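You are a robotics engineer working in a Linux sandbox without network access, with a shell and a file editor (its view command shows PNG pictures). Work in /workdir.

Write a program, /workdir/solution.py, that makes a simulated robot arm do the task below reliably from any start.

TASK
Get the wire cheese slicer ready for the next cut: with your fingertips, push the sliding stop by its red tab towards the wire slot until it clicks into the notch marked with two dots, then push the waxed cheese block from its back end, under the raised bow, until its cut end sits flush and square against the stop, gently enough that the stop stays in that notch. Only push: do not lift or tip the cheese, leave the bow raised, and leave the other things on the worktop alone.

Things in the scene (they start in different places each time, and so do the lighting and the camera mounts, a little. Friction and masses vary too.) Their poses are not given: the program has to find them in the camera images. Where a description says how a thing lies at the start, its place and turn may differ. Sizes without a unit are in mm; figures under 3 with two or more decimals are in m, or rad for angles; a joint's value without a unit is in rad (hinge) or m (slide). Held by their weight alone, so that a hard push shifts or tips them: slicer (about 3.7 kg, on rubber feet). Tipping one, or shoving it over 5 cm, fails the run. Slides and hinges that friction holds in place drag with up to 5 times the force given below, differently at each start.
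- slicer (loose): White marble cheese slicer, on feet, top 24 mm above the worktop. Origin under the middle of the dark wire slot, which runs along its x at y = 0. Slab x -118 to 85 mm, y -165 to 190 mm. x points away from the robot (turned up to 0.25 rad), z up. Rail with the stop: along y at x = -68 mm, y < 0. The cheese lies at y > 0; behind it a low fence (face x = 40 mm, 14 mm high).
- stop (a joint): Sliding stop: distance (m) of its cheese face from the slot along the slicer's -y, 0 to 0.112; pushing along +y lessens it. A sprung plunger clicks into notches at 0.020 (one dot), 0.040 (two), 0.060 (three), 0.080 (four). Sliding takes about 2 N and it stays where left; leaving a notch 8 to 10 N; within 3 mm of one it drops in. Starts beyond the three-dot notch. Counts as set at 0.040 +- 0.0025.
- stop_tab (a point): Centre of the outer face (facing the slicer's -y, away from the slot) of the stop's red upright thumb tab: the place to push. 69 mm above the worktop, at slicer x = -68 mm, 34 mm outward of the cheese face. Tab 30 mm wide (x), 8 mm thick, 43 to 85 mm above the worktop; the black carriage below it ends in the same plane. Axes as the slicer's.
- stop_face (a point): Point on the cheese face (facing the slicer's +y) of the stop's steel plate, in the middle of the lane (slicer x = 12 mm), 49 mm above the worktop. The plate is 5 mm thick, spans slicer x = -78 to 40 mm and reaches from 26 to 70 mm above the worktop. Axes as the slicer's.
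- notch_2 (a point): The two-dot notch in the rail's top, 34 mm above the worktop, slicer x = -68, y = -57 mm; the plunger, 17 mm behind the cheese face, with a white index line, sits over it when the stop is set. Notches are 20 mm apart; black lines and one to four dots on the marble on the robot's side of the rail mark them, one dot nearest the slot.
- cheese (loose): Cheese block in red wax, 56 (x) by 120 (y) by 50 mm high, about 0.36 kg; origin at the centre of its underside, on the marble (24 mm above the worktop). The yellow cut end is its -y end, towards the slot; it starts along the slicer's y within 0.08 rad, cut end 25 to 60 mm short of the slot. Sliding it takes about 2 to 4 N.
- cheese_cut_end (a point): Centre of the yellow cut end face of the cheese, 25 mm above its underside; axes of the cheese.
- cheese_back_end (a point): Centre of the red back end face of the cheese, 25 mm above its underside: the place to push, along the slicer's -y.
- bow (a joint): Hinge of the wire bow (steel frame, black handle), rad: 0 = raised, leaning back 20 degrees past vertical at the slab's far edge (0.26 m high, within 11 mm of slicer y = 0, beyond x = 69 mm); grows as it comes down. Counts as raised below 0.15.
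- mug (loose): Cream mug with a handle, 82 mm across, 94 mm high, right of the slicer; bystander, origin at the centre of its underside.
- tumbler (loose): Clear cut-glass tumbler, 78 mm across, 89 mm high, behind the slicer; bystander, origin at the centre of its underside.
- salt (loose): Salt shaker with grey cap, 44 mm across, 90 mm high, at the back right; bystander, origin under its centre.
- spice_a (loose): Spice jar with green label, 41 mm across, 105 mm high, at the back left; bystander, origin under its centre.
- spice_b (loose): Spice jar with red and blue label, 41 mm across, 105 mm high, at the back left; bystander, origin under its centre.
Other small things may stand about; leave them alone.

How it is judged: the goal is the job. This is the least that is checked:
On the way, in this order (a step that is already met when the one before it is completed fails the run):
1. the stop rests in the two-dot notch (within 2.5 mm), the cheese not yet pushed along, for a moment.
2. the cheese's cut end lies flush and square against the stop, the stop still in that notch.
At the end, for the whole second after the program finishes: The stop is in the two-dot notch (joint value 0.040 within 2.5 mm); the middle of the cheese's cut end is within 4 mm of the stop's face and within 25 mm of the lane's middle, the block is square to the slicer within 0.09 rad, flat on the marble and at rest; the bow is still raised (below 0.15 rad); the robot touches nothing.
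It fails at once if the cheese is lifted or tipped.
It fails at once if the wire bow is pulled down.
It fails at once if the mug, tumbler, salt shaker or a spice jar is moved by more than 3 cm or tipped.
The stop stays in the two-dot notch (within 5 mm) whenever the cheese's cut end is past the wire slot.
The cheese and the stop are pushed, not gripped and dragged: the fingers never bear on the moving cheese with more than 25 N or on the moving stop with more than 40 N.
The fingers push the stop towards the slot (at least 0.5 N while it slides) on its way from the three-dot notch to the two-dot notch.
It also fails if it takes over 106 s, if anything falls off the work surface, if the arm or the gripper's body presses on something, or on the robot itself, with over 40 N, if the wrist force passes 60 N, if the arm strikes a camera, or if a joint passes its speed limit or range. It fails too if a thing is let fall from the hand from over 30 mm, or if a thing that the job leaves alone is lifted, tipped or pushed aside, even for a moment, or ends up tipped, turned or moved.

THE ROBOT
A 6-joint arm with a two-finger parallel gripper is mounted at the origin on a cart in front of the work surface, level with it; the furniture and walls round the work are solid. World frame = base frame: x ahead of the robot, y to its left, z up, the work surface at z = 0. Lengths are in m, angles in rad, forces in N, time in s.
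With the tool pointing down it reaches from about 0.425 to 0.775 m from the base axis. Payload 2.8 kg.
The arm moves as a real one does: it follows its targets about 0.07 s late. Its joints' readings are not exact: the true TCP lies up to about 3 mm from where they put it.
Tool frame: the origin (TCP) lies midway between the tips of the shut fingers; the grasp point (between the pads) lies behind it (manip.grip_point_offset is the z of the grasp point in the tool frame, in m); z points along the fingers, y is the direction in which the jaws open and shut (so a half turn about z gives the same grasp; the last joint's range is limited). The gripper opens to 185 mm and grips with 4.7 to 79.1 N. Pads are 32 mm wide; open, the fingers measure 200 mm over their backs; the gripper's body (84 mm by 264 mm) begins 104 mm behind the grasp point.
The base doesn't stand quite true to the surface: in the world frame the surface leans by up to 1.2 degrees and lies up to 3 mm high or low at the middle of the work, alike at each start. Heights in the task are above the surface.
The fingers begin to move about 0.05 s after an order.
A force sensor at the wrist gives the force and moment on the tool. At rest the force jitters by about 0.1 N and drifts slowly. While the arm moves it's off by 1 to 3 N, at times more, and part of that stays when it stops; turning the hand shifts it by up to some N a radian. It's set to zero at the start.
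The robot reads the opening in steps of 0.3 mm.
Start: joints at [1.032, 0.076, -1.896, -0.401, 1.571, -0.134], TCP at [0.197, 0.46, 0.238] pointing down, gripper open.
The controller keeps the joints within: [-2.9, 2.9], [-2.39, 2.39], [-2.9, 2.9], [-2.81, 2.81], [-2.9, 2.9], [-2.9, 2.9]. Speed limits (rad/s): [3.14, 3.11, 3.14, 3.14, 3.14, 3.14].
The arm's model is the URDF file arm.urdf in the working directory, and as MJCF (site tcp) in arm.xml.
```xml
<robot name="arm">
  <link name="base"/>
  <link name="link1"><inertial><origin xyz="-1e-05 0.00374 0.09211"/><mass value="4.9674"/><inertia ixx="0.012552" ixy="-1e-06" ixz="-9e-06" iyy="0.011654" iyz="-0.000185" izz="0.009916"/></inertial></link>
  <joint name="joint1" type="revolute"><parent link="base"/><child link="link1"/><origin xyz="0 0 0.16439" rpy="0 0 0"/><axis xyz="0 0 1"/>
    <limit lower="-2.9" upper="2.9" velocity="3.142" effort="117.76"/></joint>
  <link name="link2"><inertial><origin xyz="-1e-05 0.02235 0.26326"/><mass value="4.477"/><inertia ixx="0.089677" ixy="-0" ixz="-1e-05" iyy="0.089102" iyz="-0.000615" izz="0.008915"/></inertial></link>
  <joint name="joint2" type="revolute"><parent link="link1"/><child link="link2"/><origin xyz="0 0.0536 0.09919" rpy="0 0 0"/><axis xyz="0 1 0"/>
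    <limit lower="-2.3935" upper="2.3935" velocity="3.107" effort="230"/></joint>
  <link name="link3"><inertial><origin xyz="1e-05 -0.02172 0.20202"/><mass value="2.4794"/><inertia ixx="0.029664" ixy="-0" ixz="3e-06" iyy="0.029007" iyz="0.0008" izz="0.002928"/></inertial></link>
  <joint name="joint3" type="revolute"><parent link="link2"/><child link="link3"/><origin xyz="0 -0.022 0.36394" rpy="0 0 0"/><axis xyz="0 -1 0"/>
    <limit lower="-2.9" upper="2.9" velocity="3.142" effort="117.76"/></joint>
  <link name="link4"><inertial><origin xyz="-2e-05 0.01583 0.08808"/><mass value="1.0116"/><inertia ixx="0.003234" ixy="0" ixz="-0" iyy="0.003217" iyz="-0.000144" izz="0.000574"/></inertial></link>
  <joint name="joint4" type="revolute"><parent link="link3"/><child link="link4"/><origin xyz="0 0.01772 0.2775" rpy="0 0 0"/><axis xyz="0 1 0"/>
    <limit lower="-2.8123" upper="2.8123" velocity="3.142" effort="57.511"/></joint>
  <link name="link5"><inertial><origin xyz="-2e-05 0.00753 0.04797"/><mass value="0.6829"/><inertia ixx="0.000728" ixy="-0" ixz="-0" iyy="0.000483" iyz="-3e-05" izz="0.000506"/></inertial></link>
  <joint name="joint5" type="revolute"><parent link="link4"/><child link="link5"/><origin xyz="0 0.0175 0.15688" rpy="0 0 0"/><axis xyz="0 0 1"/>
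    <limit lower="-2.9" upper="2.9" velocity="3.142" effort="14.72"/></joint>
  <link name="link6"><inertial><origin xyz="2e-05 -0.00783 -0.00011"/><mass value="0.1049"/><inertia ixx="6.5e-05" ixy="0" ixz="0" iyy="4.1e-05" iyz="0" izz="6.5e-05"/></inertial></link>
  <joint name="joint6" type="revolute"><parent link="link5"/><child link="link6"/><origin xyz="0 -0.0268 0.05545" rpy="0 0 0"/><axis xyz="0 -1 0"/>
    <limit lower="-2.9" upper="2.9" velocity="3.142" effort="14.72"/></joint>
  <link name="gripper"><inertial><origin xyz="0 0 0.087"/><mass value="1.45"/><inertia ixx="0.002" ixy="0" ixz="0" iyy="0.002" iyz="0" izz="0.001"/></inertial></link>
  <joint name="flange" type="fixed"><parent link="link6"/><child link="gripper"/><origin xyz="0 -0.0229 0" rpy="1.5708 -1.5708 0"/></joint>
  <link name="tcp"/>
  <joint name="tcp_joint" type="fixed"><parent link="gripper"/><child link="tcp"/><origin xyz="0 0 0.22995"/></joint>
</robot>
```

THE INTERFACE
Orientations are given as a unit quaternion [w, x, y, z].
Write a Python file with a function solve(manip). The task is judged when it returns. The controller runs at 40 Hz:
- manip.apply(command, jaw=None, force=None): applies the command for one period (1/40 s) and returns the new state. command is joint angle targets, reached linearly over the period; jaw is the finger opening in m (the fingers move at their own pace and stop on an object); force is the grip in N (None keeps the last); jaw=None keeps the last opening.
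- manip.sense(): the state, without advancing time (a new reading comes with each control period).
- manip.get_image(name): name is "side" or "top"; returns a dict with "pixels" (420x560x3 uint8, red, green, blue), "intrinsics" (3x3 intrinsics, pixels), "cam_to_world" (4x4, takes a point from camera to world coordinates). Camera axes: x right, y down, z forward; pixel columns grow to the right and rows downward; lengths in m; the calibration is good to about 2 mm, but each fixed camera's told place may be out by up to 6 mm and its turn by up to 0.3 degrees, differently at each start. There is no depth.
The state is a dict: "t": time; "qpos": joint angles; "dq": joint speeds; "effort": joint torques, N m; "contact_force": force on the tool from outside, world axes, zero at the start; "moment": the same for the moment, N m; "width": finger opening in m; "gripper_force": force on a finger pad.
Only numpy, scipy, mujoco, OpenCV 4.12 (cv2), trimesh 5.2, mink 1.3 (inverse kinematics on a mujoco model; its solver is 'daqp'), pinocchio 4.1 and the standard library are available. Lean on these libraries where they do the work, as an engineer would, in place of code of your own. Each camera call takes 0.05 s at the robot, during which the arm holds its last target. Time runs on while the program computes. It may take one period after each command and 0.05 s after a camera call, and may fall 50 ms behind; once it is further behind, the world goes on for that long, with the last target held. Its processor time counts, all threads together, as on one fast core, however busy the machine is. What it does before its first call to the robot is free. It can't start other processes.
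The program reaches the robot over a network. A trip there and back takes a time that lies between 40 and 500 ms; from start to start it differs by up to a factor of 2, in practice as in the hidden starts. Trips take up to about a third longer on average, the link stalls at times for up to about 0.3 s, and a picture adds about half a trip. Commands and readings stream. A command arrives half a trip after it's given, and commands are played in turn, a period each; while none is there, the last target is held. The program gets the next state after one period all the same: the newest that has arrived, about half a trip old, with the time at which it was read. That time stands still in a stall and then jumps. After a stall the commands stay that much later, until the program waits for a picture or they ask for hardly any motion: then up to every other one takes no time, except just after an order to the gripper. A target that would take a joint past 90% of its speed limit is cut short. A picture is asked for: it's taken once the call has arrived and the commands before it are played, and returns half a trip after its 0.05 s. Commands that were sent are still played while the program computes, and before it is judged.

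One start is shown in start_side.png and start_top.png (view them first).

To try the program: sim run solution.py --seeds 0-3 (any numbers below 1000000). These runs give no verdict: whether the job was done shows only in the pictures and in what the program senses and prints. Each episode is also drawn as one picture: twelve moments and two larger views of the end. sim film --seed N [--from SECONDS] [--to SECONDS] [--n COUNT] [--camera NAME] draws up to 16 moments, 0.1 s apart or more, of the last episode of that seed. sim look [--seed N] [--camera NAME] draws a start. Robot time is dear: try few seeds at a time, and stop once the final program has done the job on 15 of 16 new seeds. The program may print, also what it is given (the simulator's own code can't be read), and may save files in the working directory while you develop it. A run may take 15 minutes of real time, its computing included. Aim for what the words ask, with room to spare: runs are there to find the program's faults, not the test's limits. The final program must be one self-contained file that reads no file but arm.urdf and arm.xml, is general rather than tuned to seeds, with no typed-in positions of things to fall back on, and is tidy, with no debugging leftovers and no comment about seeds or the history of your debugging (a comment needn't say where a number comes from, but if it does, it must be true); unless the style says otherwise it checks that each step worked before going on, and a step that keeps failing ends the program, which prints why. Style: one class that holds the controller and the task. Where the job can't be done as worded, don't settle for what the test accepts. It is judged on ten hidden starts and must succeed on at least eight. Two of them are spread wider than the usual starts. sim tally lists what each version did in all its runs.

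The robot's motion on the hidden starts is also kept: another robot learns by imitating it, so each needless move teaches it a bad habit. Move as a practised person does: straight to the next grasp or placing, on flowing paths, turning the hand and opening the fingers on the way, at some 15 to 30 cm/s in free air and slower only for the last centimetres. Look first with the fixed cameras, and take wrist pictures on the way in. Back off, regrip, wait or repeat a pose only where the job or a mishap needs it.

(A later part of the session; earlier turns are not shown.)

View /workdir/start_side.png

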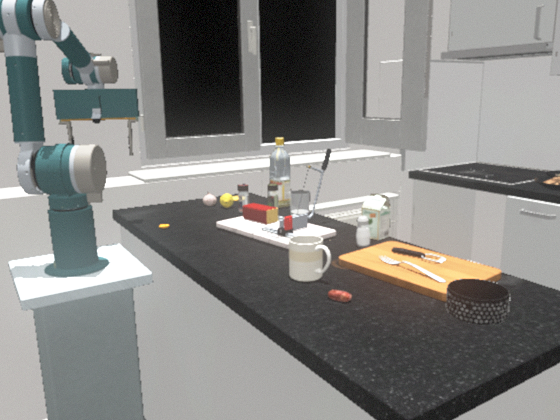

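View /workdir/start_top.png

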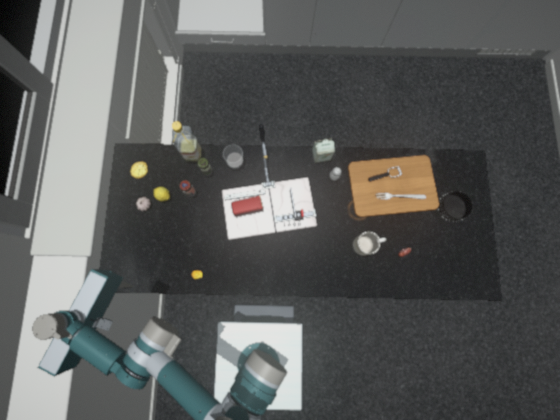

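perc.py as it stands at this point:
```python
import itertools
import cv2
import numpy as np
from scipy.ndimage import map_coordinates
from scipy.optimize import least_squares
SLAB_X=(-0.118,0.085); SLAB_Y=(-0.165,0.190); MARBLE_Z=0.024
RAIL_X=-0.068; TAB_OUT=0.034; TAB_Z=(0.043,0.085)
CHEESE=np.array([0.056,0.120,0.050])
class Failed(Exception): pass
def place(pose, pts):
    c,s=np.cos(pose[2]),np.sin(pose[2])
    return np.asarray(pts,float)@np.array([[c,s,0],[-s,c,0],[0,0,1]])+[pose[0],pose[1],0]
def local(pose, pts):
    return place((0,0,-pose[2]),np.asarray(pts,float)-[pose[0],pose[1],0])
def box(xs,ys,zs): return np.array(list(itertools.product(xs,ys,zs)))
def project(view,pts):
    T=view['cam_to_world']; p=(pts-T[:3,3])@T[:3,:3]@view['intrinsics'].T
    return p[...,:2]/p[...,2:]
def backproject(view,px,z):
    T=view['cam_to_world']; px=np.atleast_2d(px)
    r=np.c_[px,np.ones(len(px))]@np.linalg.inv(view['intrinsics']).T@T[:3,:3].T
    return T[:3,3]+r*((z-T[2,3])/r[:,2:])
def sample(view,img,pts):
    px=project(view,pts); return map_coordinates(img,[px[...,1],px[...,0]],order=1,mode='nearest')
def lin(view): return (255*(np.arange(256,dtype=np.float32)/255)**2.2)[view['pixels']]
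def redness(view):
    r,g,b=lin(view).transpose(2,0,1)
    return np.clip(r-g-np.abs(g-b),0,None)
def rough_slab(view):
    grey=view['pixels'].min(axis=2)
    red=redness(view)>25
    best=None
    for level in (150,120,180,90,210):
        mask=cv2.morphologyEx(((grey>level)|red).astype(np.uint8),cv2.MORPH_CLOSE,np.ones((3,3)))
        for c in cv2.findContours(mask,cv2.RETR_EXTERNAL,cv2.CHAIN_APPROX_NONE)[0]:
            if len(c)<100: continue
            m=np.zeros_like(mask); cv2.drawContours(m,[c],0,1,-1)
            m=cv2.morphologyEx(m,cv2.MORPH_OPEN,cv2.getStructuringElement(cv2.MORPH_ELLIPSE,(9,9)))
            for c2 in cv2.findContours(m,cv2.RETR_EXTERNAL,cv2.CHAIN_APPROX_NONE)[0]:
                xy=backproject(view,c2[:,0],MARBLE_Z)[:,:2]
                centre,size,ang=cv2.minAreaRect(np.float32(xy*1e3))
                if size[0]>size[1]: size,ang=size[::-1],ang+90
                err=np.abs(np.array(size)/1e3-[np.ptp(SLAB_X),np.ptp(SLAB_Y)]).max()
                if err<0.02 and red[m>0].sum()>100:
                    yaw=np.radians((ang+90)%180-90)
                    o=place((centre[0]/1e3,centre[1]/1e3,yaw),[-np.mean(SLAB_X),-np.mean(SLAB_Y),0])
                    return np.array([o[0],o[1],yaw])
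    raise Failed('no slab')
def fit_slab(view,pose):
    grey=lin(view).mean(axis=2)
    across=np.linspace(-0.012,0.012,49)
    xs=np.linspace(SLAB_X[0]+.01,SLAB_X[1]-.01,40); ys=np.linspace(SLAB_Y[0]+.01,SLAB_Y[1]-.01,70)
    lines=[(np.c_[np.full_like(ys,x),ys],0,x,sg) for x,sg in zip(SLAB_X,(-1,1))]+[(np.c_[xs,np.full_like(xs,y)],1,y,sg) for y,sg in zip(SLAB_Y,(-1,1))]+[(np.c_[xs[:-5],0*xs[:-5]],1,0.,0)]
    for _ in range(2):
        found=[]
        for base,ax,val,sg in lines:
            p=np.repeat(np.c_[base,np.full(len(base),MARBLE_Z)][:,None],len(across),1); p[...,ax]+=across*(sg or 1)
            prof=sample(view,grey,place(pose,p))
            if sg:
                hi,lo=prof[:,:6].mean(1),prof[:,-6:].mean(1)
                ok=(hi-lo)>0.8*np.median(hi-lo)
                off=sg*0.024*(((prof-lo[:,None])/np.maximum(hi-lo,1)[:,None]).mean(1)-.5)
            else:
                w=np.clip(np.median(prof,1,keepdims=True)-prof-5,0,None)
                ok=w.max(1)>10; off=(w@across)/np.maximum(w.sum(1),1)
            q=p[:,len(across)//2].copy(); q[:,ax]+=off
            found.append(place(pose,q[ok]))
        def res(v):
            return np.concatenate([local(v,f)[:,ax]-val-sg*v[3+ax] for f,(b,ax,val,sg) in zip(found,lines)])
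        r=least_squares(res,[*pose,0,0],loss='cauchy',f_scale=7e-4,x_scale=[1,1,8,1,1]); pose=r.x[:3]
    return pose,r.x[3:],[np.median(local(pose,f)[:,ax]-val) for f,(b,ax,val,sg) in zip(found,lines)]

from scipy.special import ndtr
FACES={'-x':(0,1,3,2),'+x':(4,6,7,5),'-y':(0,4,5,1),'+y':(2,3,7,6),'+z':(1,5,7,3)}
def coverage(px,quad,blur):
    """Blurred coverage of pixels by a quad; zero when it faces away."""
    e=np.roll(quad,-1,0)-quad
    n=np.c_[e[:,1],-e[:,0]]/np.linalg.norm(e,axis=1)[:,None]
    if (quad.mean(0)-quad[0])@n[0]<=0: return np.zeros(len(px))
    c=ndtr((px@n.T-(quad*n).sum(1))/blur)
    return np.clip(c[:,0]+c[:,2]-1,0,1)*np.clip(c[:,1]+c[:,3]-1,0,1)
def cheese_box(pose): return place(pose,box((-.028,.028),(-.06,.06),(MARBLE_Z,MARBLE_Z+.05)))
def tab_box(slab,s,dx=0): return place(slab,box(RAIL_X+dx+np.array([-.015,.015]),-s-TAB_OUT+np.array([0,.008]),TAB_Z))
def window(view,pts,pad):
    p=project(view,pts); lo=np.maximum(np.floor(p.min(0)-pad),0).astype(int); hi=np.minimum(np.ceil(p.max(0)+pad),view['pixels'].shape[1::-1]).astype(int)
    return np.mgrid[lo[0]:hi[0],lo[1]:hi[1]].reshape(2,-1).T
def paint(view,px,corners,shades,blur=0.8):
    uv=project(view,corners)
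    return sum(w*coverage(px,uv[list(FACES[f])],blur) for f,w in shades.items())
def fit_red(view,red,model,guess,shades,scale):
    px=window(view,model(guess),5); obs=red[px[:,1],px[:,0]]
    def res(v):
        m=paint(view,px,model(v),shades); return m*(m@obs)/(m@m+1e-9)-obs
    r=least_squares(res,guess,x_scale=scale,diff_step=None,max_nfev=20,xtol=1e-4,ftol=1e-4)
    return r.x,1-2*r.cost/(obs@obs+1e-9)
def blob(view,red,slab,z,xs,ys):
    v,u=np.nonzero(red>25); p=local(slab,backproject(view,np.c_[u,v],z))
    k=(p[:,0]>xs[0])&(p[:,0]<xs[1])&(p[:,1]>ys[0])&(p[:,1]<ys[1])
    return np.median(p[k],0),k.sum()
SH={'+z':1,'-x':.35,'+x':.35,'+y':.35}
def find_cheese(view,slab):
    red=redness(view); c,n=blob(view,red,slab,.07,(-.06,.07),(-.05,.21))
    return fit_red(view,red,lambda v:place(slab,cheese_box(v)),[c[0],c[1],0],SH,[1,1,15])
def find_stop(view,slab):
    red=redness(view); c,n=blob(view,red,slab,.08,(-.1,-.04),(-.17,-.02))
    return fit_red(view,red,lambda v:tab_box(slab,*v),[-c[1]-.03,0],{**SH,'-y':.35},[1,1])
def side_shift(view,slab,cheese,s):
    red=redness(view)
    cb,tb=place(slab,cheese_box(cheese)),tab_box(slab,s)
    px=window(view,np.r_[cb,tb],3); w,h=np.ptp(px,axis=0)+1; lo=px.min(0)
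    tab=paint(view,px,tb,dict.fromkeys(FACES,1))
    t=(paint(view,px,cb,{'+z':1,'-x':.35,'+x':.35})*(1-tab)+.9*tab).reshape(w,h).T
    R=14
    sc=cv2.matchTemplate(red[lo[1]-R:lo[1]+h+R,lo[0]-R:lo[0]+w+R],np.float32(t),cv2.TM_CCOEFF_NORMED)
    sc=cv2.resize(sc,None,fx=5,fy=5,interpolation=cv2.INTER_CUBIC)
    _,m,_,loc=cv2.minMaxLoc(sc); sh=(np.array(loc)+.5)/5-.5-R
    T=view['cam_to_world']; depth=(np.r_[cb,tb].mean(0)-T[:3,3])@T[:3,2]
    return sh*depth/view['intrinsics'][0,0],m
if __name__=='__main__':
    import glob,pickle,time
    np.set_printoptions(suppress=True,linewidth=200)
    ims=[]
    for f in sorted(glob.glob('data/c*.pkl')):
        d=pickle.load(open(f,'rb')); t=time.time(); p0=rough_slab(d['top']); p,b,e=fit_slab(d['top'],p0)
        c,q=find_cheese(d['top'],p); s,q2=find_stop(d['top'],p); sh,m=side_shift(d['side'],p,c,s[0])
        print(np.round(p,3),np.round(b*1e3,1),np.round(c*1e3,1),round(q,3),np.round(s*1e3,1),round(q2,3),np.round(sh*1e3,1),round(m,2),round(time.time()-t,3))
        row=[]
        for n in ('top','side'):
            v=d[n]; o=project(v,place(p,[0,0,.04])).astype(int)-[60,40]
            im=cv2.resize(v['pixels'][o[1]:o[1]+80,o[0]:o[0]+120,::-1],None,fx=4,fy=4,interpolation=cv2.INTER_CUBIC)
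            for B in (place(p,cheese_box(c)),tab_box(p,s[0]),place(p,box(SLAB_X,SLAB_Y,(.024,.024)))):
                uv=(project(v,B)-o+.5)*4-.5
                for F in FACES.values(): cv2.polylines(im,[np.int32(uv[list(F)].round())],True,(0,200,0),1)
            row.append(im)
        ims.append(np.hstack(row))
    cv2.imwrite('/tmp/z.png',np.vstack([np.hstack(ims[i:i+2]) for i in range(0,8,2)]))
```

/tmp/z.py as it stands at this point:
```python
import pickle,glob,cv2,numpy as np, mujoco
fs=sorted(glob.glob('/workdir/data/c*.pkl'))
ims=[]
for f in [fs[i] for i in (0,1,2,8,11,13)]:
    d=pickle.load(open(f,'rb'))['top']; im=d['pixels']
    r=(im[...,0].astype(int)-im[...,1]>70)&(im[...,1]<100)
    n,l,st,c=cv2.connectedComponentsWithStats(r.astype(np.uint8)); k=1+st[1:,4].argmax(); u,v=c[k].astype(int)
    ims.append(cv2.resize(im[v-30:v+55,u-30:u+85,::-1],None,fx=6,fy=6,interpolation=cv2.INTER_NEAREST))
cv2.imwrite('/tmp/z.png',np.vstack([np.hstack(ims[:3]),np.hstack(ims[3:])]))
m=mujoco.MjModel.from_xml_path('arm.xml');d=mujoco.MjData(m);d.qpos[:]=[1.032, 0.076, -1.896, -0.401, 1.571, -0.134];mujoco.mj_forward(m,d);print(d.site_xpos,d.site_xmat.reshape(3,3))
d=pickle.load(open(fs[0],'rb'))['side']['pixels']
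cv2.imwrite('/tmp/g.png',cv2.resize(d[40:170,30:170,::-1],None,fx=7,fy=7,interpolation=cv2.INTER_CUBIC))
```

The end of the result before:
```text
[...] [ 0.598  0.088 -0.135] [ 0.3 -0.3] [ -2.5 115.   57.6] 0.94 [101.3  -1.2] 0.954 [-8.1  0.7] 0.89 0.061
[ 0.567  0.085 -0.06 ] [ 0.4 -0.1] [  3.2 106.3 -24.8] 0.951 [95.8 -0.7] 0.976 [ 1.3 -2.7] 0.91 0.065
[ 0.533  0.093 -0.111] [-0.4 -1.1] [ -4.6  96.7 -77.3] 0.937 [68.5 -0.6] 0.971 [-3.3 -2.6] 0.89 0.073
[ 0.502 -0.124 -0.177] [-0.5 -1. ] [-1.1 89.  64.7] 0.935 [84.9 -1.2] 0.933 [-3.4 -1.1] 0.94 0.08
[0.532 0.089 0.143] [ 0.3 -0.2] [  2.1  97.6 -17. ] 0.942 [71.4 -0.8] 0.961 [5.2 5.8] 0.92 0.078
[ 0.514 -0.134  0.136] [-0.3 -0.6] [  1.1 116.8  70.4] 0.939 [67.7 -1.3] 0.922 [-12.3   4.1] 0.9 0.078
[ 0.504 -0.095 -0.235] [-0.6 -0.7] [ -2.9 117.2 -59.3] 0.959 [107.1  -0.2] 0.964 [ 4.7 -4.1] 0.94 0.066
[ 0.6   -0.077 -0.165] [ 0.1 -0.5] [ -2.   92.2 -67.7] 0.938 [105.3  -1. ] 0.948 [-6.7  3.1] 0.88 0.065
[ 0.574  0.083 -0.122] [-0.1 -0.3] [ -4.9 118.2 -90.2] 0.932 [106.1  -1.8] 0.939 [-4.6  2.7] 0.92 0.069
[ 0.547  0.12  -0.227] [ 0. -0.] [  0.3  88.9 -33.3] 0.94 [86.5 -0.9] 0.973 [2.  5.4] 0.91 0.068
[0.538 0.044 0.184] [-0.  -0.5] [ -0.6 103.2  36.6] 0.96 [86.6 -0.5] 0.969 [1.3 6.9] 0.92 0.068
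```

```bash
cd /workdir; python - <<'E'
s=open('perc.py').read()
s=s[:s.index("if __name__")]+'''
import mujoco, mink, pickle, time
from scipy.interpolate import BSpline
DT=1/40
class X:
    def __init__(s,m):
        s.m=m; s.model=mujoco.MjModel.from_xml_path('arm.xml'); s.cfg=mink.Configuration(s.model); s.d=mujoco.MjData(s.model)
        s.task=mink.FrameTask('tcp','site',1.,1.)
        s.st=m.sense(); s.cfg.update(s.st['qpos']); s.log=[]; s.tag=''
        s.p=s.fk(s.st['qpos']); R=s.d.site_xmat[0].reshape(3,3); s.yaw=np.arctan2(R[1,0],R[0,0])
    def fk(s,q):
        s.d.qpos[:]=q; mujoco.mj_kinematics(s.model,s.d); return s.d.site_xpos[0].copy()
    def cmd(s,p,yaw):
        s.task.set_target(mink.SE3.from_rotation_and_translation(mink.SO3.from_rpy_radians(np.pi,0,yaw),p))
        for _ in range(2): s.cfg.integrate_inplace(mink.solve_ik(s.cfg,[s.task],1.,'daqp',1e-8),1.)
        s.p,s.yaw=p,yaw
        s.st=s.m.apply(s.cfg.q.copy(),jaw=0.,force=40)
        s.log.append((s.tag,s.st['t'],local(s.slab,p),local(s.slab,s.fk(s.st['qpos'])),place((0,0,-s.slab[2]),s.st['contact_force']),place((0,0,-s.slab[2]),s.st['moment']),s.st['width']))
    def go(s,pts,yaw,v=.22):
        P=np.vstack([s.p,place(s.slab,pts)]); k=min(2,len(P)-1)
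        sp=BSpline(np.r_[[0]*k,np.linspace(0,1,len(P)-k+1),[1]*k],P,k)(np.linspace(0,1,400))
        L=np.r_[0,np.cumsum(np.linalg.norm(np.diff(sp,axis=0),axis=1))]; n=int((L[-1]/v*1.5+.3)/DT); y0=s.yaw
        for u in np.linspace(0,1,n+1)[1:]:
            w=u*u*(3-2*u); s.cmd(np.array([np.interp(w*L[-1],L,sp[:,i]) for i in range(3)]),y0+(yaw-y0)*w)
    def line(s,y,v):
        a=local(s.slab,s.p); n=int(abs(y-a[1])/v/DT)
        for yy in np.linspace(a[1],y,n+1)[1:]: s.cmd(place(s.slab,[a[0],yy,a[2]]),s.yaw)
    def hold(s,T):
        for _ in range(int(T/DT)): s.cmd(s.p,s.yaw)
def solve(m):
    x=X(m); top=m.get_image('top'); side=m.get_image('side')
    p,_,_=fit_slab(top,rough_slab(top)); c,_=find_cheese(top,p); st,_=find_stop(top,p); sh,_=side_shift(side,p,c,st[0])
    p[:2]+=.5*sh[0]*side['cam_to_world'][:2,0]; x.slab=p; s0=st[0]; print(p,c,st,sh)
    y=-s0-.034-.0075-.015; ims={'top':top,'side':side}
    x.tag='go'; x.go([[-.12,y+.15,.2],[RAIL_X,y,.15],[RAIL_X,y,.055]],p[2])
    x.tag='push'; n0=len(x.log); x.line(-.05-.0415,.02); x.hold(.6)
    L=x.log[n0:]; Y=np.array([l[3][1] for l in L]); F=-np.array([l[4][1] for l in L]); 
    b=np.median(F[(Y>y+.002)&(Y<y+.006)]); k=np.argmax((F>b+1.2)&(Y>y+.006)); yc=Y[k]; print('contact',yc-(y+.015))
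    yn=yc+s0-.04; x.line(yn,.01); x.hold(.6)
    ims['top1']=m.get_image('top'); ims['side1']=m.get_image('side')
    yb=c[1]+.06+.0075+.015
    x.tag='go2'; x.go([[RAIL_X,yn-.012,.06],[RAIL_X,yn-.012,.13],[c[0],yb,.13],[c[0],yb,.04]],p[2])
    ye=yn+.0075+.034+.12+.0075
    x.tag='cheese'; x.line(ye+.008,.03); x.line(ye-.004,.004); x.hold(.6)
    ims['top2']=m.get_image('top'); ims['side2']=m.get_image('side')
    x.tag='out'; x.go([[c[0],ye+.015,.045],[c[0],ye+.02,.14]],p[2]); x.hold(.2)
    ims['top3']=m.get_image('top'); ims['side3']=m.get_image('side')
    pickle.dump(dict(log=x.log,ims=ims,s0=s0,yc=yc,yn=yn,ye=ye,c=c,slab=p),open(f'data/e{s0*1e3:05.1f}.pkl','wb'))
'''
open('exp.py','w').write(s)
E
sim run exp.py --seeds 0-2; ls data pics; python -c "import matplotlib; print(matplotlib.__version__)"
```

```text
seed 0: ran (25.55 s)
  peaks (forces smoothed over 0.04 s; joint_speed as a share of its limit): {'wrist_N': 11.34, 'joint_speed': 0.18}
  printed:
    [ 0.56293545  0.06190908 -0.24630334] [0.00150976 0.11653374 0.04104286] [ 0.09091701 -0.00153842] [-0.00460353  0.00526118]
    contact -0.0024851350075325573
seed 1: ran (24.37 s)
  peaks (forces smoothed over 0.04 s; joint_speed as a share of its limit): {'wrist_N': 11.33, 'joint_speed': 0.16}
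  printed:
    [0.58374674 0.13804171 0.22378813] [-0.00242028  0.09908614 -0.01428808] [ 0.08987758 -0.00133602] [0.0128488  0.00608627]
    contact -0.00422800329024825
seed 2: ran (26.14 s)
  peaks (forces smoothed over 0.04 s; joint_speed as a share of its limit): {'wrist_N': 12.59, 'joint_speed': 0.17}
  printed:
    [ 0.57470596 -0.04884878 -0.20599944] [-0.00050081  0.11018709 -0.06105295] [ 0.08028448 -0.00124172] [-0.00683049 -0.00434667]
    contact -0.004871981259337729
seed 0 drawn, picture: /workdir/pics/film_19_0.png
seed 1 drawn, picture: /workdir/pics/film_19_1.png
seed 2 drawn, picture: /workdir/pics/film_19_2.png
3 run
data:
c1799216420.77.pkl
c1799216420.84.pkl
c1799216420.85.pkl
c1799216420.94.pkl
c1799216441.78.pkl
c1799216441.86.pkl
c1799216441.96.pkl
c1799216442.13.pkl
c1799216447.75.pkl
c1799216448.10.pkl
c1799216448.57.pkl
c1799216448.88.pkl
c1799216453.43.pkl
c1799216453.71.pkl
c1799216454.49.pkl
c1799216454.80.pkl
e080.3.pkl
e089.9.pkl
e090.9.pkl

pics:
film_19_0.png
film_19_1.png
film_19_2.png
look_1.png
Traceback (most recent call last):
  File "<string>", line 1, in <module>
    import matplotlib; print(matplotlib.__version__)
    ^^^^^^^^^^^^^^^^^
ModuleNotFoundError: No module named 'matplotlib'
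```

```bash
cd /workdir; cat > /tmp/plot.py <<'E'
import pickle,glob,cv2,numpy as np,sys
def plot(series,xr,yr,title,W=900,H=330,xt=5,yt=2):
    im=np.full((H,W,3),255,np.uint8)
    f=lambda x,y:np.int32(np.c_[(np.asarray(x)-xr[0])/(xr[1]-xr[0])*W,H-(np.asarray(y)-yr[0])/(yr[1]-yr[0])*H])
    for x in np.arange(np.ceil(min(xr)/xt)*xt,max(xr),xt):
        p=f([x],[yr[0]])[0]; cv2.line(im,(p[0],0),(p[0],H),(225,)*3); cv2.putText(im,f'{x:g}',(p[0],H-3),0,.35,(0,0,0))
    for y in np.arange(np.ceil(yr[0]/yt)*yt,yr[1],yt):
        p=f([xr[0]],[y])[0]; cv2.line(im,(0,p[1]),(W,p[1]),(225,)*3); cv2.putText(im,f'{y:g}',(0,p[1]),0,.35,(0,0,0))
    for (x,y),c in zip(series,[(0,0,255),(0,160,0),(255,0,0),(0,160,200),(200,0,200)]):
        P=f(x,y); cv2.polylines(im,[P],False,c,1,cv2.LINE_AA)
        if c==(0,0,255):
            for p in P: cv2.circle(im,tuple(map(int,p)),1,c,-1)
    cv2.putText(im,title,(40,14),0,.5,(0,0,0)); return im
if __name__=='__main__':
    rows=[]
    for f in sys.argv[1:]:
        d=pickle.load(open(f,'rb')); r=[]
        for tag in ('push','cheese'):
            L=[l for l in d['log'] if l[0]==tag]; P=np.array([l[3] for l in L]); F=np.array([l[4] for l in L]); M=np.array([l[5] for l in L])
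            if tag=='push': x=(d['s0']-(P[:,1]-d['yc']))*1e3; r.append(plot([(x,-F[:,1]),(x,F[:,0]),(x,F[:,2])],(110,35),(-5,16),f))
            else: x=(P[:,1]-d['ye'])*1e3; r.append(plot([(x,F[:,1]),(x,F[:,0]),(x,F[:,2]),(x,M[:,2]*100)],(115,-6),(-5,16),f))
            C=np.array([l[2] for l in L]); print(tag,(P[-1]-C[-1])*1e3,(P[len(P)//3]-C[len(P)//3])*1e3,L[-1][6])
        rows.append(np.hstack(r))
    cv2.imwrite('/tmp/z.png',np.vstack(rows))
E
python /tmp/plot.py data/e*.pkl; python - <<'E'
from perc import *
import glob,pickle
np.set_printoptions(suppress=True,precision=1)
for f in sorted(glob.glob('data/e*.pkl')):
    d=pickle.load(open(f,'rb')); v=d['ims']['top']; p,_,_=fit_slab(v,rough_slab(v))
    for k in ('top1','top2','top3'):
        try: print(k,*[(a*1e3,round(b,2)) for a,b in (find_stop(d['ims'][k],p),)],end=' '); print(find_cheese(d['ims'][k],p))
        except Exception as e: print(k,e)
rows=[]
for f in sorted(glob.glob('data/e*.pkl')):
    d=pickle.load(open(f,'rb'));row=[]
    for k in ('top1','side1','top2','side2','top3'):
        v=d['ims'][k]; o=project(v,place(d['slab'],[0,0,.07])).astype(int)-[65,65]
        row.append(cv2.resize(v['pixels'][o[1]:o[1]+130,o[0]:o[0]+130,::-1],None,fx=3,fy=3,interpolation=cv2.INTER_CUBIC))
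    rows.append(np.hstack(row))
cv2.imwrite('/tmp/g.png',np.vstack(rows))
E
```

View /tmp/z.png

View /tmp/g.png

View /workdir/pics/film_19_0.png

```text
push [ 0.38402471 -0.22031741  0.35719566] [ -0.4523262  -10.88386648  -0.88970074] 0.000518
cheese [-0.17463923  1.96672453  0.15030431] [-3.55358418e-03  1.31083651e+01  5.15554842e-03] 0.000518
push [0.36593258 0.76279271 0.21812825] [ 0.25796322 -8.22519791  0.47723628] 0.000518
cheese [-0.02531295 -0.02504625 -0.02267119] [4.57311644e-03 9.96531944e+00 1.34798353e-02] 0.000518
push [ 0.20867327 -0.31491822  0.1362374 ] [ 0.35802515 -8.39864077  0.2455738 ] 0.000518
cheese [-0.10516292  0.11507754 -0.00986756] [7.45880435e-04 1.01290642e+01 1.20635547e-02] 0.000518
top1 Initial guess is outside of provided bounds
top2 (array([47.2, -0.1]), np.float64(0.94)) (array([-0.,  0.,  0.]), np.float64(0.48467921426313665))
top3 (array([47.3, -0.3]), np.float64(0.88)) (array([-0. ,  0. ,  0.1]), np.float64(0.6608205114490411))
top1 Initial guess is outside of provided bounds
top2 (array([48.3, -1.3]), np.float64(0.96)) (array([-0. ,  0. , -0.1]), np.float64(0.2527363495091032))
top3 (array([48.4, -1.4]), np.float64(0.96)) (array([-0.,  0., -0.]), np.float64(0.7989300445605088))
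top1 Initial guess is outside of provided bounds
top2 (array([48.4, -1.9]), np.float64(0.96)) (array([-0. ,  0. ,  0.1]), np.float64(0.23254736597756787))
top3 (array([48.4, -1.9]), np.float64(0.96)) (array([-0.,  0.,  0.]), np.float64(0.5048226745727412))
numpy/_core/fromnumeric.py:3860: RuntimeWarning: Mean of empty slice.
  return _methods._mean(a, axis=axis, dtype=dtype,
numpy/_core/_methods.py:136: RuntimeWarning: invalid value encountered in divide
  ret = um.true_divide(
/workdir/perc.py:85: RuntimeWarning: invalid value encountered in cast
  p=project(view,pts); lo=np.maximum(np.floor(p.min(0)-pad),0).astype(int); hi=np.minimum(np.ceil(p.max(0)+pad),view['pixels'].shape[1::-1]).astype(int)
```

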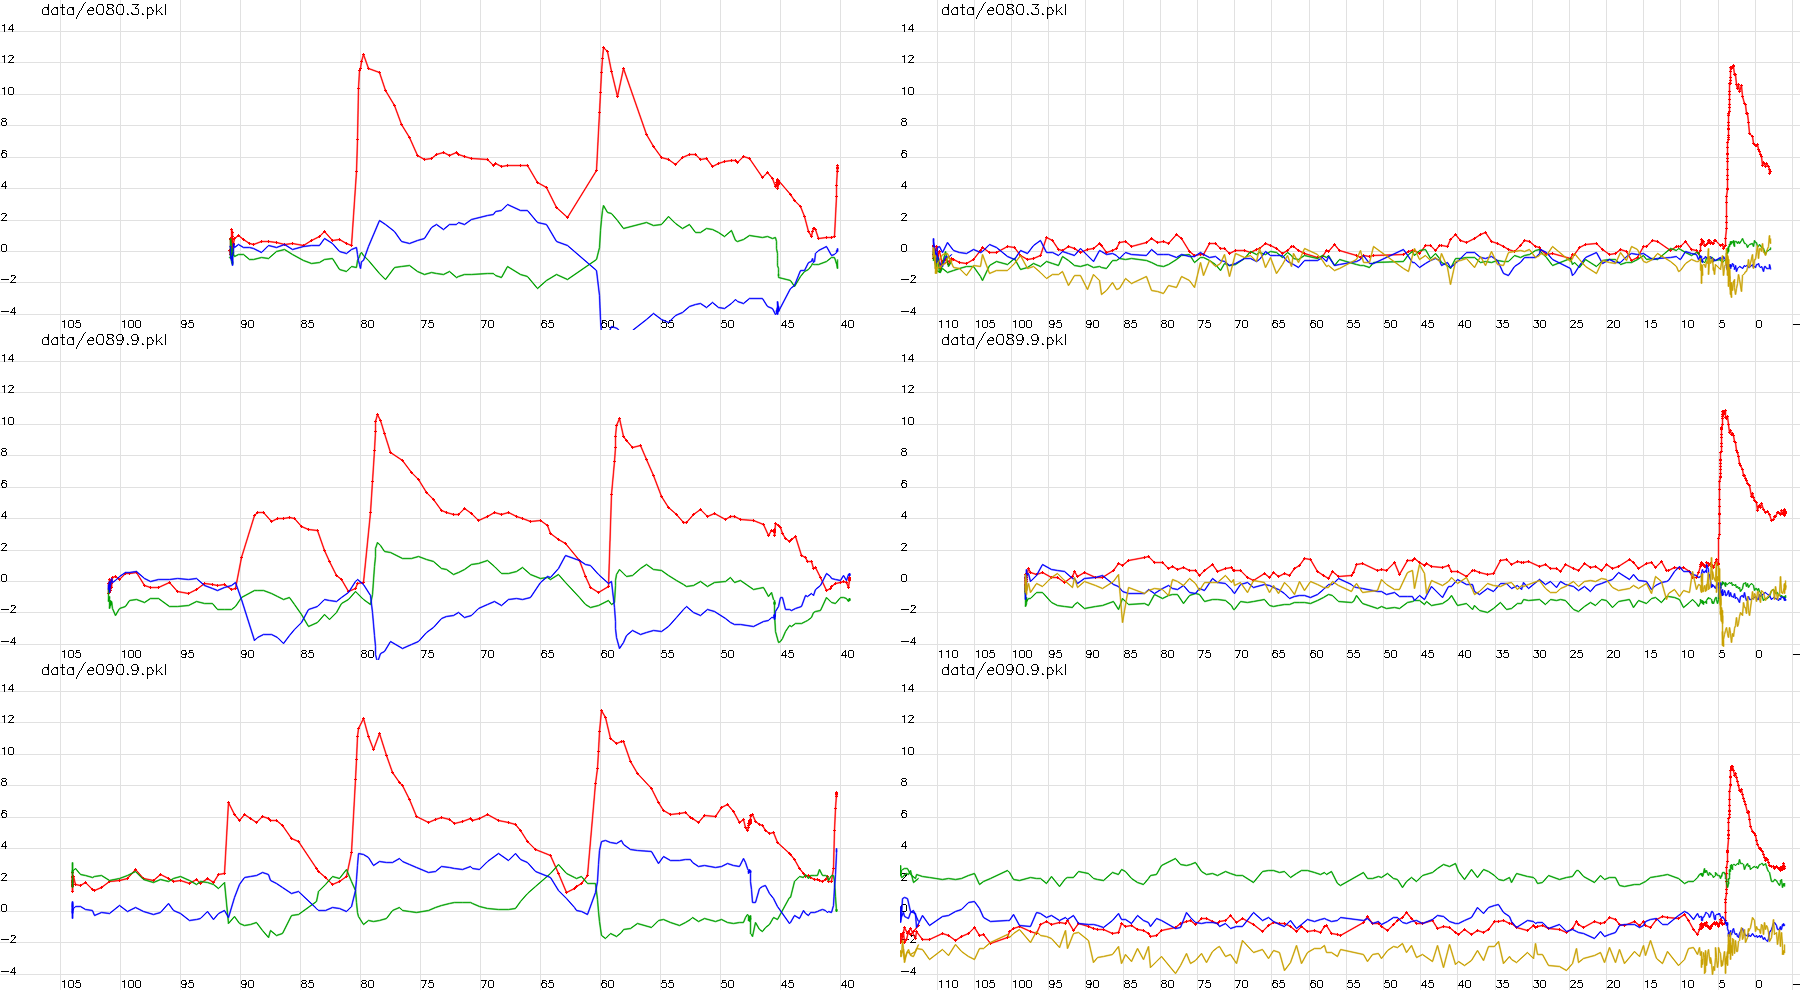

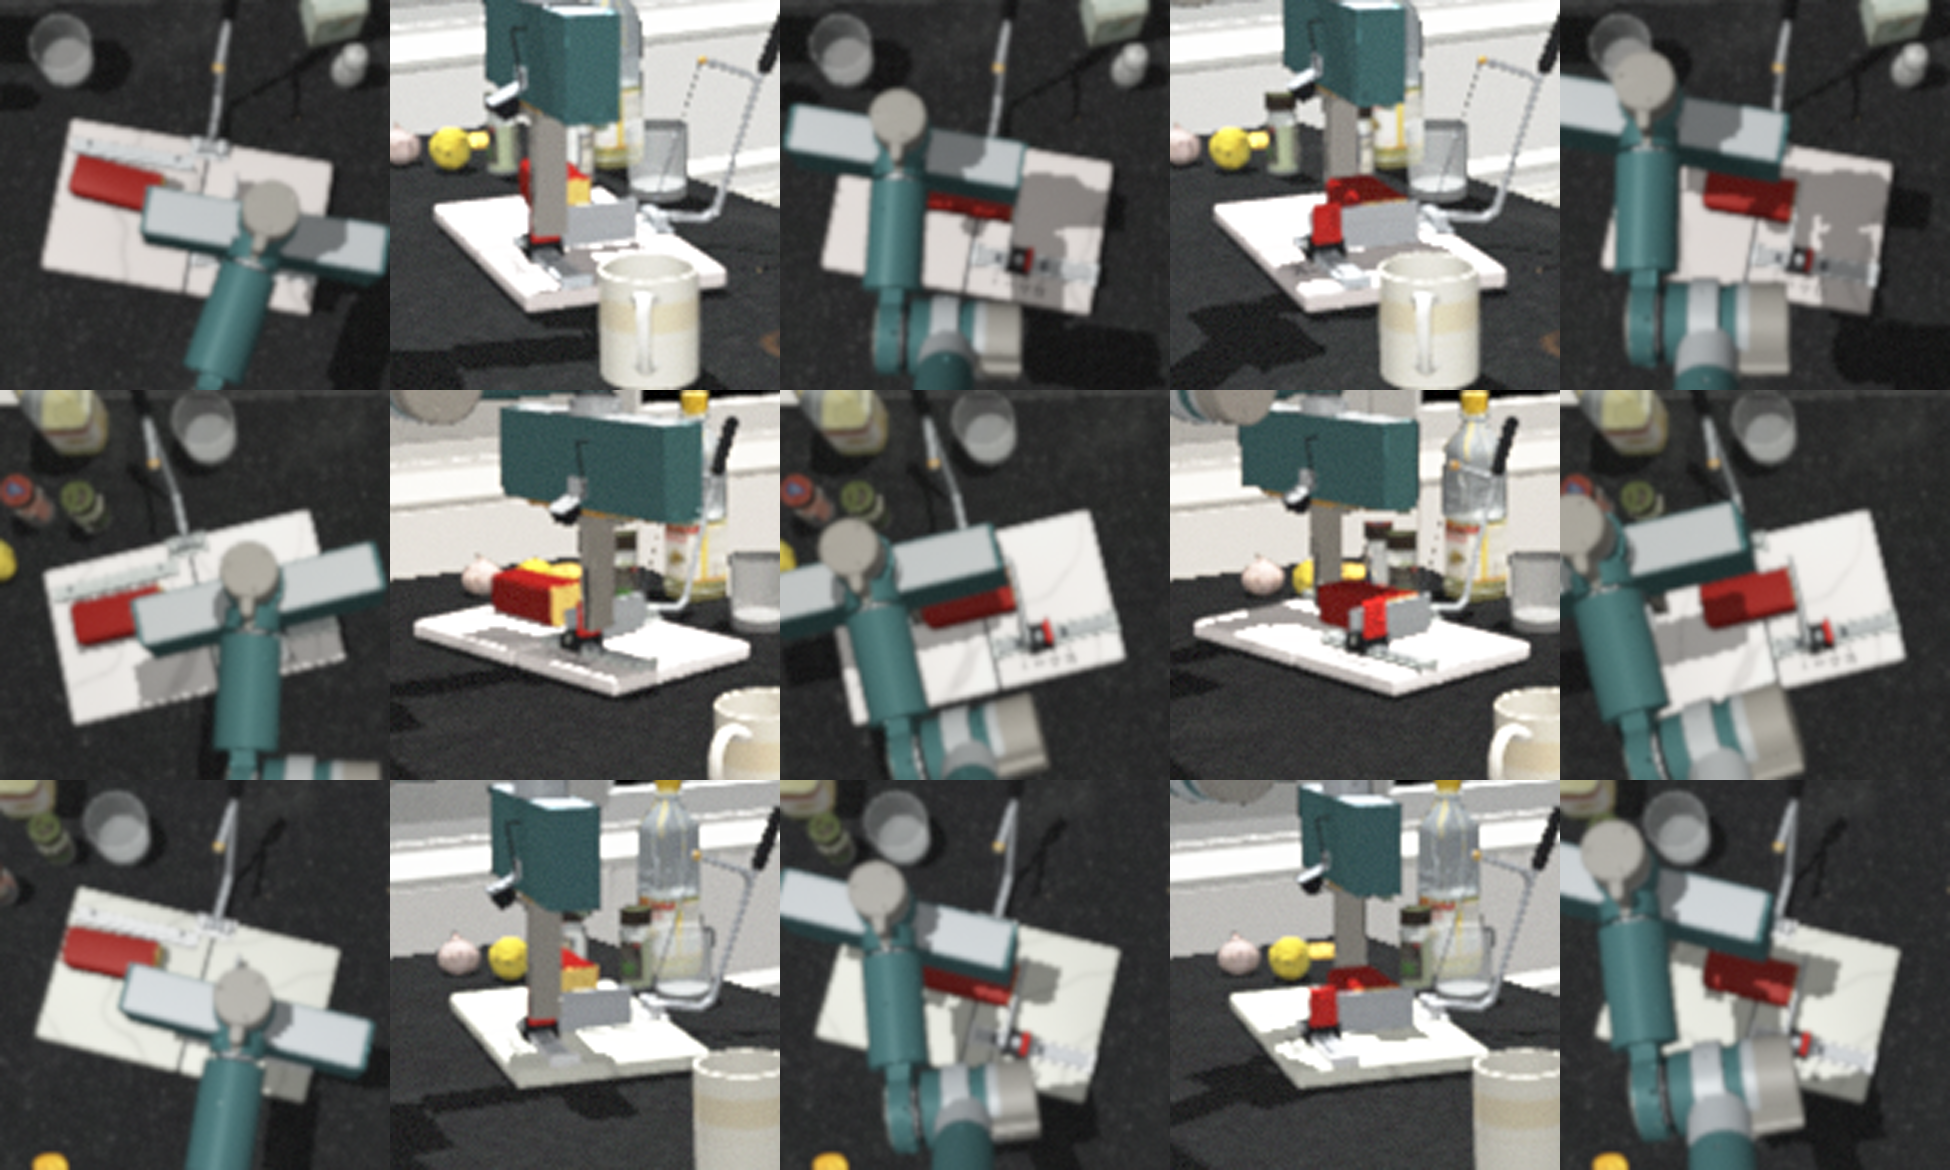

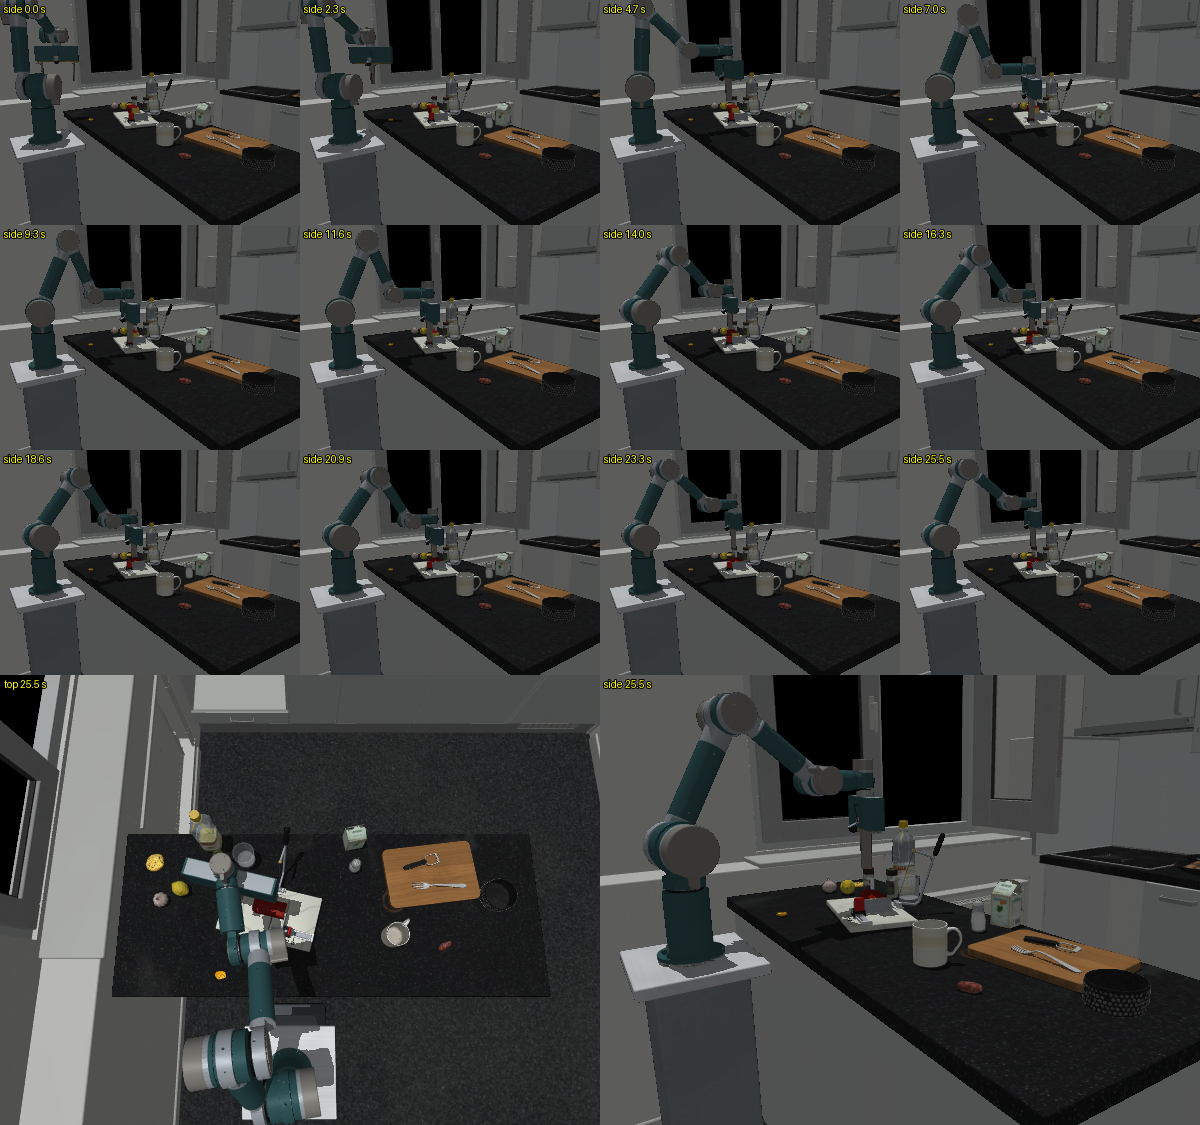

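```bash
cd /workdir; python - <<'E'
from perc import *
import glob,pickle
np.set_printoptions(suppress=True,precision=2,linewidth=200)
for f in sorted(glob.glob('data/e*.pkl')):
    d=pickle.load(open(f,'rb'))
    L=[l for l in d['log'] if l[0]=='push'][-44::2]
    print(f); print(np.array([[l[1],(l[2][1]-d['yn'])*1e3,(l[3][1]-d['yn'])*1e3,-l[4][1]] for l in L]).T)
    L=[l for l in d['log'] if l[0]=='cheese']; L=[l for l in L if .0025<l[3][1]-d['ye']<.0055]
    print(np.array([[(l[2][1]-d['ye'])*1e3,(l[3][1]-d['ye'])*1e3,l[4][1]] for l in L]).T)
# bottle cap (yellow) triangulation, mug foot
for f in sorted(glob.glob('data/c*.pkl')):
    d=pickle.load(open(f,'rb')); A=[];b=[]
    for n,(u0,u1,v0,v1) in (('top',(150,200,105,145)),('side',(260,320,120,160))):
        im=d[n]['pixels'].astype(int); m=(im[...,0]-im[...,2]>70)&(im[...,1]>130); v,u=np.nonzero(m[v0:v1,u0:u1])
        px=[np.median(u)+u0,np.median(v)+v0]; o=d[n]['cam_to_world'][:3,3]; r=backproject(d[n],px,0.)[0]-o; r/=np.linalg.norm(r); M=np.eye(3)-np.outer(r,r); A.append(M); b.append(M@o)
    cap=np.linalg.lstsq(np.vstack(A),np.concatenate(b),rcond=None)[0]
    v=d['top']; p,_,_=fit_slab(v,rough_slab(v))
    g=np.mgrid[-.16:.0:.002,-.4:-.172:.002].transpose(1,2,0); P=np.dstack([g,np.full(g.shape[:2],.024)])
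    I=sample(v,v['pixels'].mean(2),place(p,P)); k=I>np.median(I)+35
    print(cap*1e3,local(p,cap)*1e3,'mug',g[k][:,1].max() if k.any() else None)
E
```

```text
data/e080.3.pkl
[[ 9.28  9.32  9.38  9.41  9.46  9.5   9.58  9.62  9.62  9.62  9.77  9.82  9.88  9.93  9.93  9.97 10.07 10.13 10.17 10.19 10.24 10.3 ]
 [-5.13 -4.62 -4.1  -3.59 -3.08 -2.56 -2.05 -1.54 -1.03 -0.51 -0.   -0.   -0.   -0.   -0.   -0.   -0.   -0.   -0.   -0.   -0.   -0.  ]
 [-5.25 -5.23 -5.21 -5.2  -5.15 -5.12 -5.1  -5.1  -5.1  -5.1  -3.76 -2.92 -2.34 -2.19 -2.19 -2.01 -1.12 -0.46 -0.29 -0.2  -0.2  -0.22]
 [ 4.38  4.41  4.53  4.49  4.28  4.37  4.48  4.5   4.5   4.5   3.26  2.2   0.95  1.44  1.44  1.41  0.89  0.94  4.19  5.35  5.45  5.25]]
[[ 3.4   3.3   3.2   3.1   3.    2.9   2.8   2.7   2.6   2.5   2.4   2.3   2.2   2.1   2.    1.9   1.8   1.7   1.6   1.5   1.4   1.3   1.2   1.1   1.    0.9   0.8   0.7   0.6   0.5   0.4   0.3
   0.2   0.1   0.   -0.1  -0.2  -0.3  -0.4  -0.5  -0.6  -0.7  -0.8  -0.9  -1.   -1.1  -1.2  -1.3  -1.4  -1.5  -1.6  -1.7  -1.8  -1.9  -2.   -2.1  -2.2  -2.3  -2.4  -2.5  -2.6  -2.7  -2.8  -2.9
  -3.   -3.1 ]
 [ 5.46  5.39  5.39  5.39  5.39  5.39  5.39  4.73  4.64  4.46  4.37  4.27  4.16  4.06  3.98  3.98  3.95  3.93  3.93  3.86  3.84  3.84  3.81  3.8   3.79  3.77  3.74  3.73  3.73  3.72  3.71  3.72
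   3.7   3.69  3.68  3.65  3.64  3.62  3.62  3.61  3.59  3.57  3.55  3.53  3.52  3.5   3.48  3.48  3.47  3.45  3.4   3.38  3.36  3.36  3.35  3.33  3.33  3.27  3.21  3.08  2.99  2.93  2.85  2.74
   2.62  2.57]
 [ 0.71  0.71  0.71  0.71  0.71  0.71  0.71  0.35  0.41  0.44  0.42  0.2   0.28  0.36  0.79  0.79  1.43  1.82  2.22  3.12  3.51  3.51  3.95  3.98  4.56  4.82  5.21  5.74  5.93  6.2   6.18  6.23
   6.62  6.92  7.13  7.22  7.35  7.76  7.85  7.99  8.21  8.75  8.67  8.93  9.14  9.35  9.64  9.98 10.17 10.66 10.69 10.86 11.06 11.05 11.42 11.46 11.73 11.68 11.67 11.78 11.83 11.74 11.26 11.26
  11.25 10.63]]
data/e089.9.pkl
[[ 8.92  8.96  9.03  9.07  9.11  9.15  9.23  9.28  9.32  9.37  9.43  9.47  9.51  9.57  9.61  9.68  9.72  9.78  9.82  9.88  9.93  9.98]
 [-5.02 -4.52 -4.02 -3.51 -3.01 -2.51 -2.01 -1.51 -1.   -0.5   0.    0.    0.    0.    0.    0.    0.    0.    0.    0.    0.    0.  ]
 [-5.45 -5.45 -5.43 -5.43 -5.44 -5.44 -5.15 -4.77 -4.22 -3.73 -2.88 -2.41 -2.01 -1.09 -0.7   0.03  0.52  0.77  0.77  0.76  0.77  0.76]
 [ 3.15  3.16  3.22  3.26  3.32  2.94  3.56  3.04  2.56  2.83  1.55  1.28  0.86 -0.55 -0.33 -0.04 -0.08  0.1   0.12  0.17  0.05  0.05]]
[[ 4.    3.9   3.8   3.7   3.6   3.5   3.4   3.3   3.2   3.1   3.    2.9   2.8   2.7   2.6   2.5   2.4   2.3   2.2   2.1   2.    1.9   1.8   1.7   1.6   1.5   1.4   1.3   1.2   1.1   1.    0.9
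   0.8   0.7   0.6   0.5   0.4   0.3   0.2   0.1   0.   -0.1  -0.2  -0.3  -0.4  -0.5  -0.6  -0.7  -0.8  -0.9  -1.   -1.1  -1.2  -1.3  -1.4  -1.5 ]
 [ 5.32  5.27  5.19  5.09  5.02  4.93  4.89  4.87  4.85  4.83  4.83  4.83  4.82  4.79  4.76  4.73  4.72  4.72  4.73  4.71  4.7   4.7   4.69  4.67  4.64  4.61  4.6   4.58  4.56  4.55  4.53  4.53
   4.53  4.5   4.48  4.47  4.44  4.4   4.38  4.37  4.34  4.26  4.18  4.07  3.95  3.92  3.8   3.68  3.45  3.33  3.18  3.04  2.96  2.82  2.68  2.54]
 [ 1.18  1.37  1.38  1.08  1.15  1.06  2.73  3.02  3.71  4.3   4.29  4.77  5.24  5.85  6.37  6.63  6.69  6.58  6.84  7.11  7.3   7.53  7.67  7.75  8.18  8.29  8.62  8.77  8.8   9.14  9.33  9.64
   9.81  9.72 10.   10.38 10.49 10.6  10.82 10.81 10.81 10.63 10.71 10.88 10.46 10.36 10.47  9.99  9.48  9.59  9.33  9.41  9.28  8.93  8.84  8.35]]
data/e090.9.pkl
[[ 9.19  9.25  9.28  9.33  9.4   9.45  9.45  9.5   9.58  9.63  9.69  9.74  9.8   9.84  9.88  9.93  9.96 10.05 10.08 10.12 10.18 10.24]
 [-5.01 -4.51 -4.01 -3.51 -3.01 -2.5  -2.   -1.5  -1.   -0.5   0.    0.    0.    0.    0.    0.    0.    0.    0.    0.    0.    0.  ]
 [-7.44 -7.44 -7.38 -7.08 -6.45 -5.9  -5.9  -5.18 -4.11 -3.41 -2.84 -2.43 -1.88 -1.48 -1.08 -0.69 -0.47 -0.31 -0.3  -0.3  -0.31 -0.3 ]
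 [ 5.69  5.6   6.11  5.75  5.5   4.95  4.95  4.41  3.59  2.72  2.22  2.17  2.01  1.93  2.2   1.88  5.13  7.43  7.44  7.44  7.53  7.54]]
[[ 3.97  3.87  3.76  3.66  3.56  3.46  3.36  3.26  3.16  3.06  2.96  2.86  2.76  2.66  2.55  2.45  2.35  2.25  2.15  2.05  1.95  1.85  1.75  1.65  1.55  1.45  1.34  1.24  1.14  1.04  0.94  0.84
   0.74  0.64  0.54  0.44  0.34  0.24  0.13  0.03 -0.07 -0.17 -0.27 -0.37 -0.47 -0.57 -0.67 -0.77 -0.87 -0.97 -1.08 -1.18 -1.28 -1.38 -1.48 -1.58]
 [ 5.42  5.31  5.17  5.07  5.02  4.95  4.85  4.64  4.55  4.55  4.51  4.42  4.17  4.08  4.02  3.98  3.96  3.94  3.91  3.86  3.84  3.82  3.77  3.74  3.72  3.71  3.7   3.65  3.63  3.6   3.58  3.57
   3.56  3.54  3.53  3.49  3.48  3.48  3.46  3.45  3.42  3.4   3.37  3.35  3.32  3.29  3.27  3.26  3.22  3.18  3.09  3.01  2.89  2.77  2.64  2.51]
 [-0.77 -0.81 -0.73 -0.8  -0.97 -0.87 -0.76 -0.53 -0.57 -0.57 -0.68 -0.81 -0.77 -0.61 -0.04  0.55  0.78  1.11  1.37  1.91  2.41  2.83  3.18  3.75  3.87  3.81  3.84  4.63  4.82  4.93  5.15  5.66
   5.91  5.96  6.14  6.38  6.41  6.74  7.1   7.62  7.64  8.04  8.11  8.56  8.52  8.95  9.12  9.22  9.14  9.02  9.06  9.19  8.99  8.67  8.78  8.51]]
[829.63 304.32 256.84] [197.36 300.84 256.84] mug None
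[823.91 304.59 271.17] [168.42 398.09 271.17] mug -0.29600000000000004
[825.31 300.2  254.12] [284.99 378.09 254.12] mug -0.17200000000000001
[829.4  307.39 251.7 ] [281.69 106.09 251.7 ] mug None
[814.77 295.22 259.04] [157.15 413.9  259.04] mug -0.29000000000000004
[817.7  302.83 262.91] [188.46 242.2  262.91] mug None
[819.32 294.59 263.76] [239.59 224.   263.76] mug None
[815.12 292.35 267.66] [258.59 229.38 267.66] mug None
[819.48 300.4  264.87] [237.66 473.55 264.87] mug -0.17200000000000001
[827.32 299.71 254.95] [322.24 166.64 254.95] mug None
[825.2  306.84 261.05] [368.01 394.66 261.05] mug -0.17200000000000001
[815.86 297.68 266.75] [212.04 454.4  266.75] mug -0.23
[820.53 305.74 257.6 ] [154.63 413.83 257.6 ] mug -0.17200000000000001
[827.53 303.57 261.05] [224.9  249.62 261.05] mug None
[822.54 301.61 253.6 ] [227.81 238.49 253.6 ] mug None
[824.62 311.96 255.4 ] [331.15 211.45 255.4 ] mug -0.17200000000000001
```

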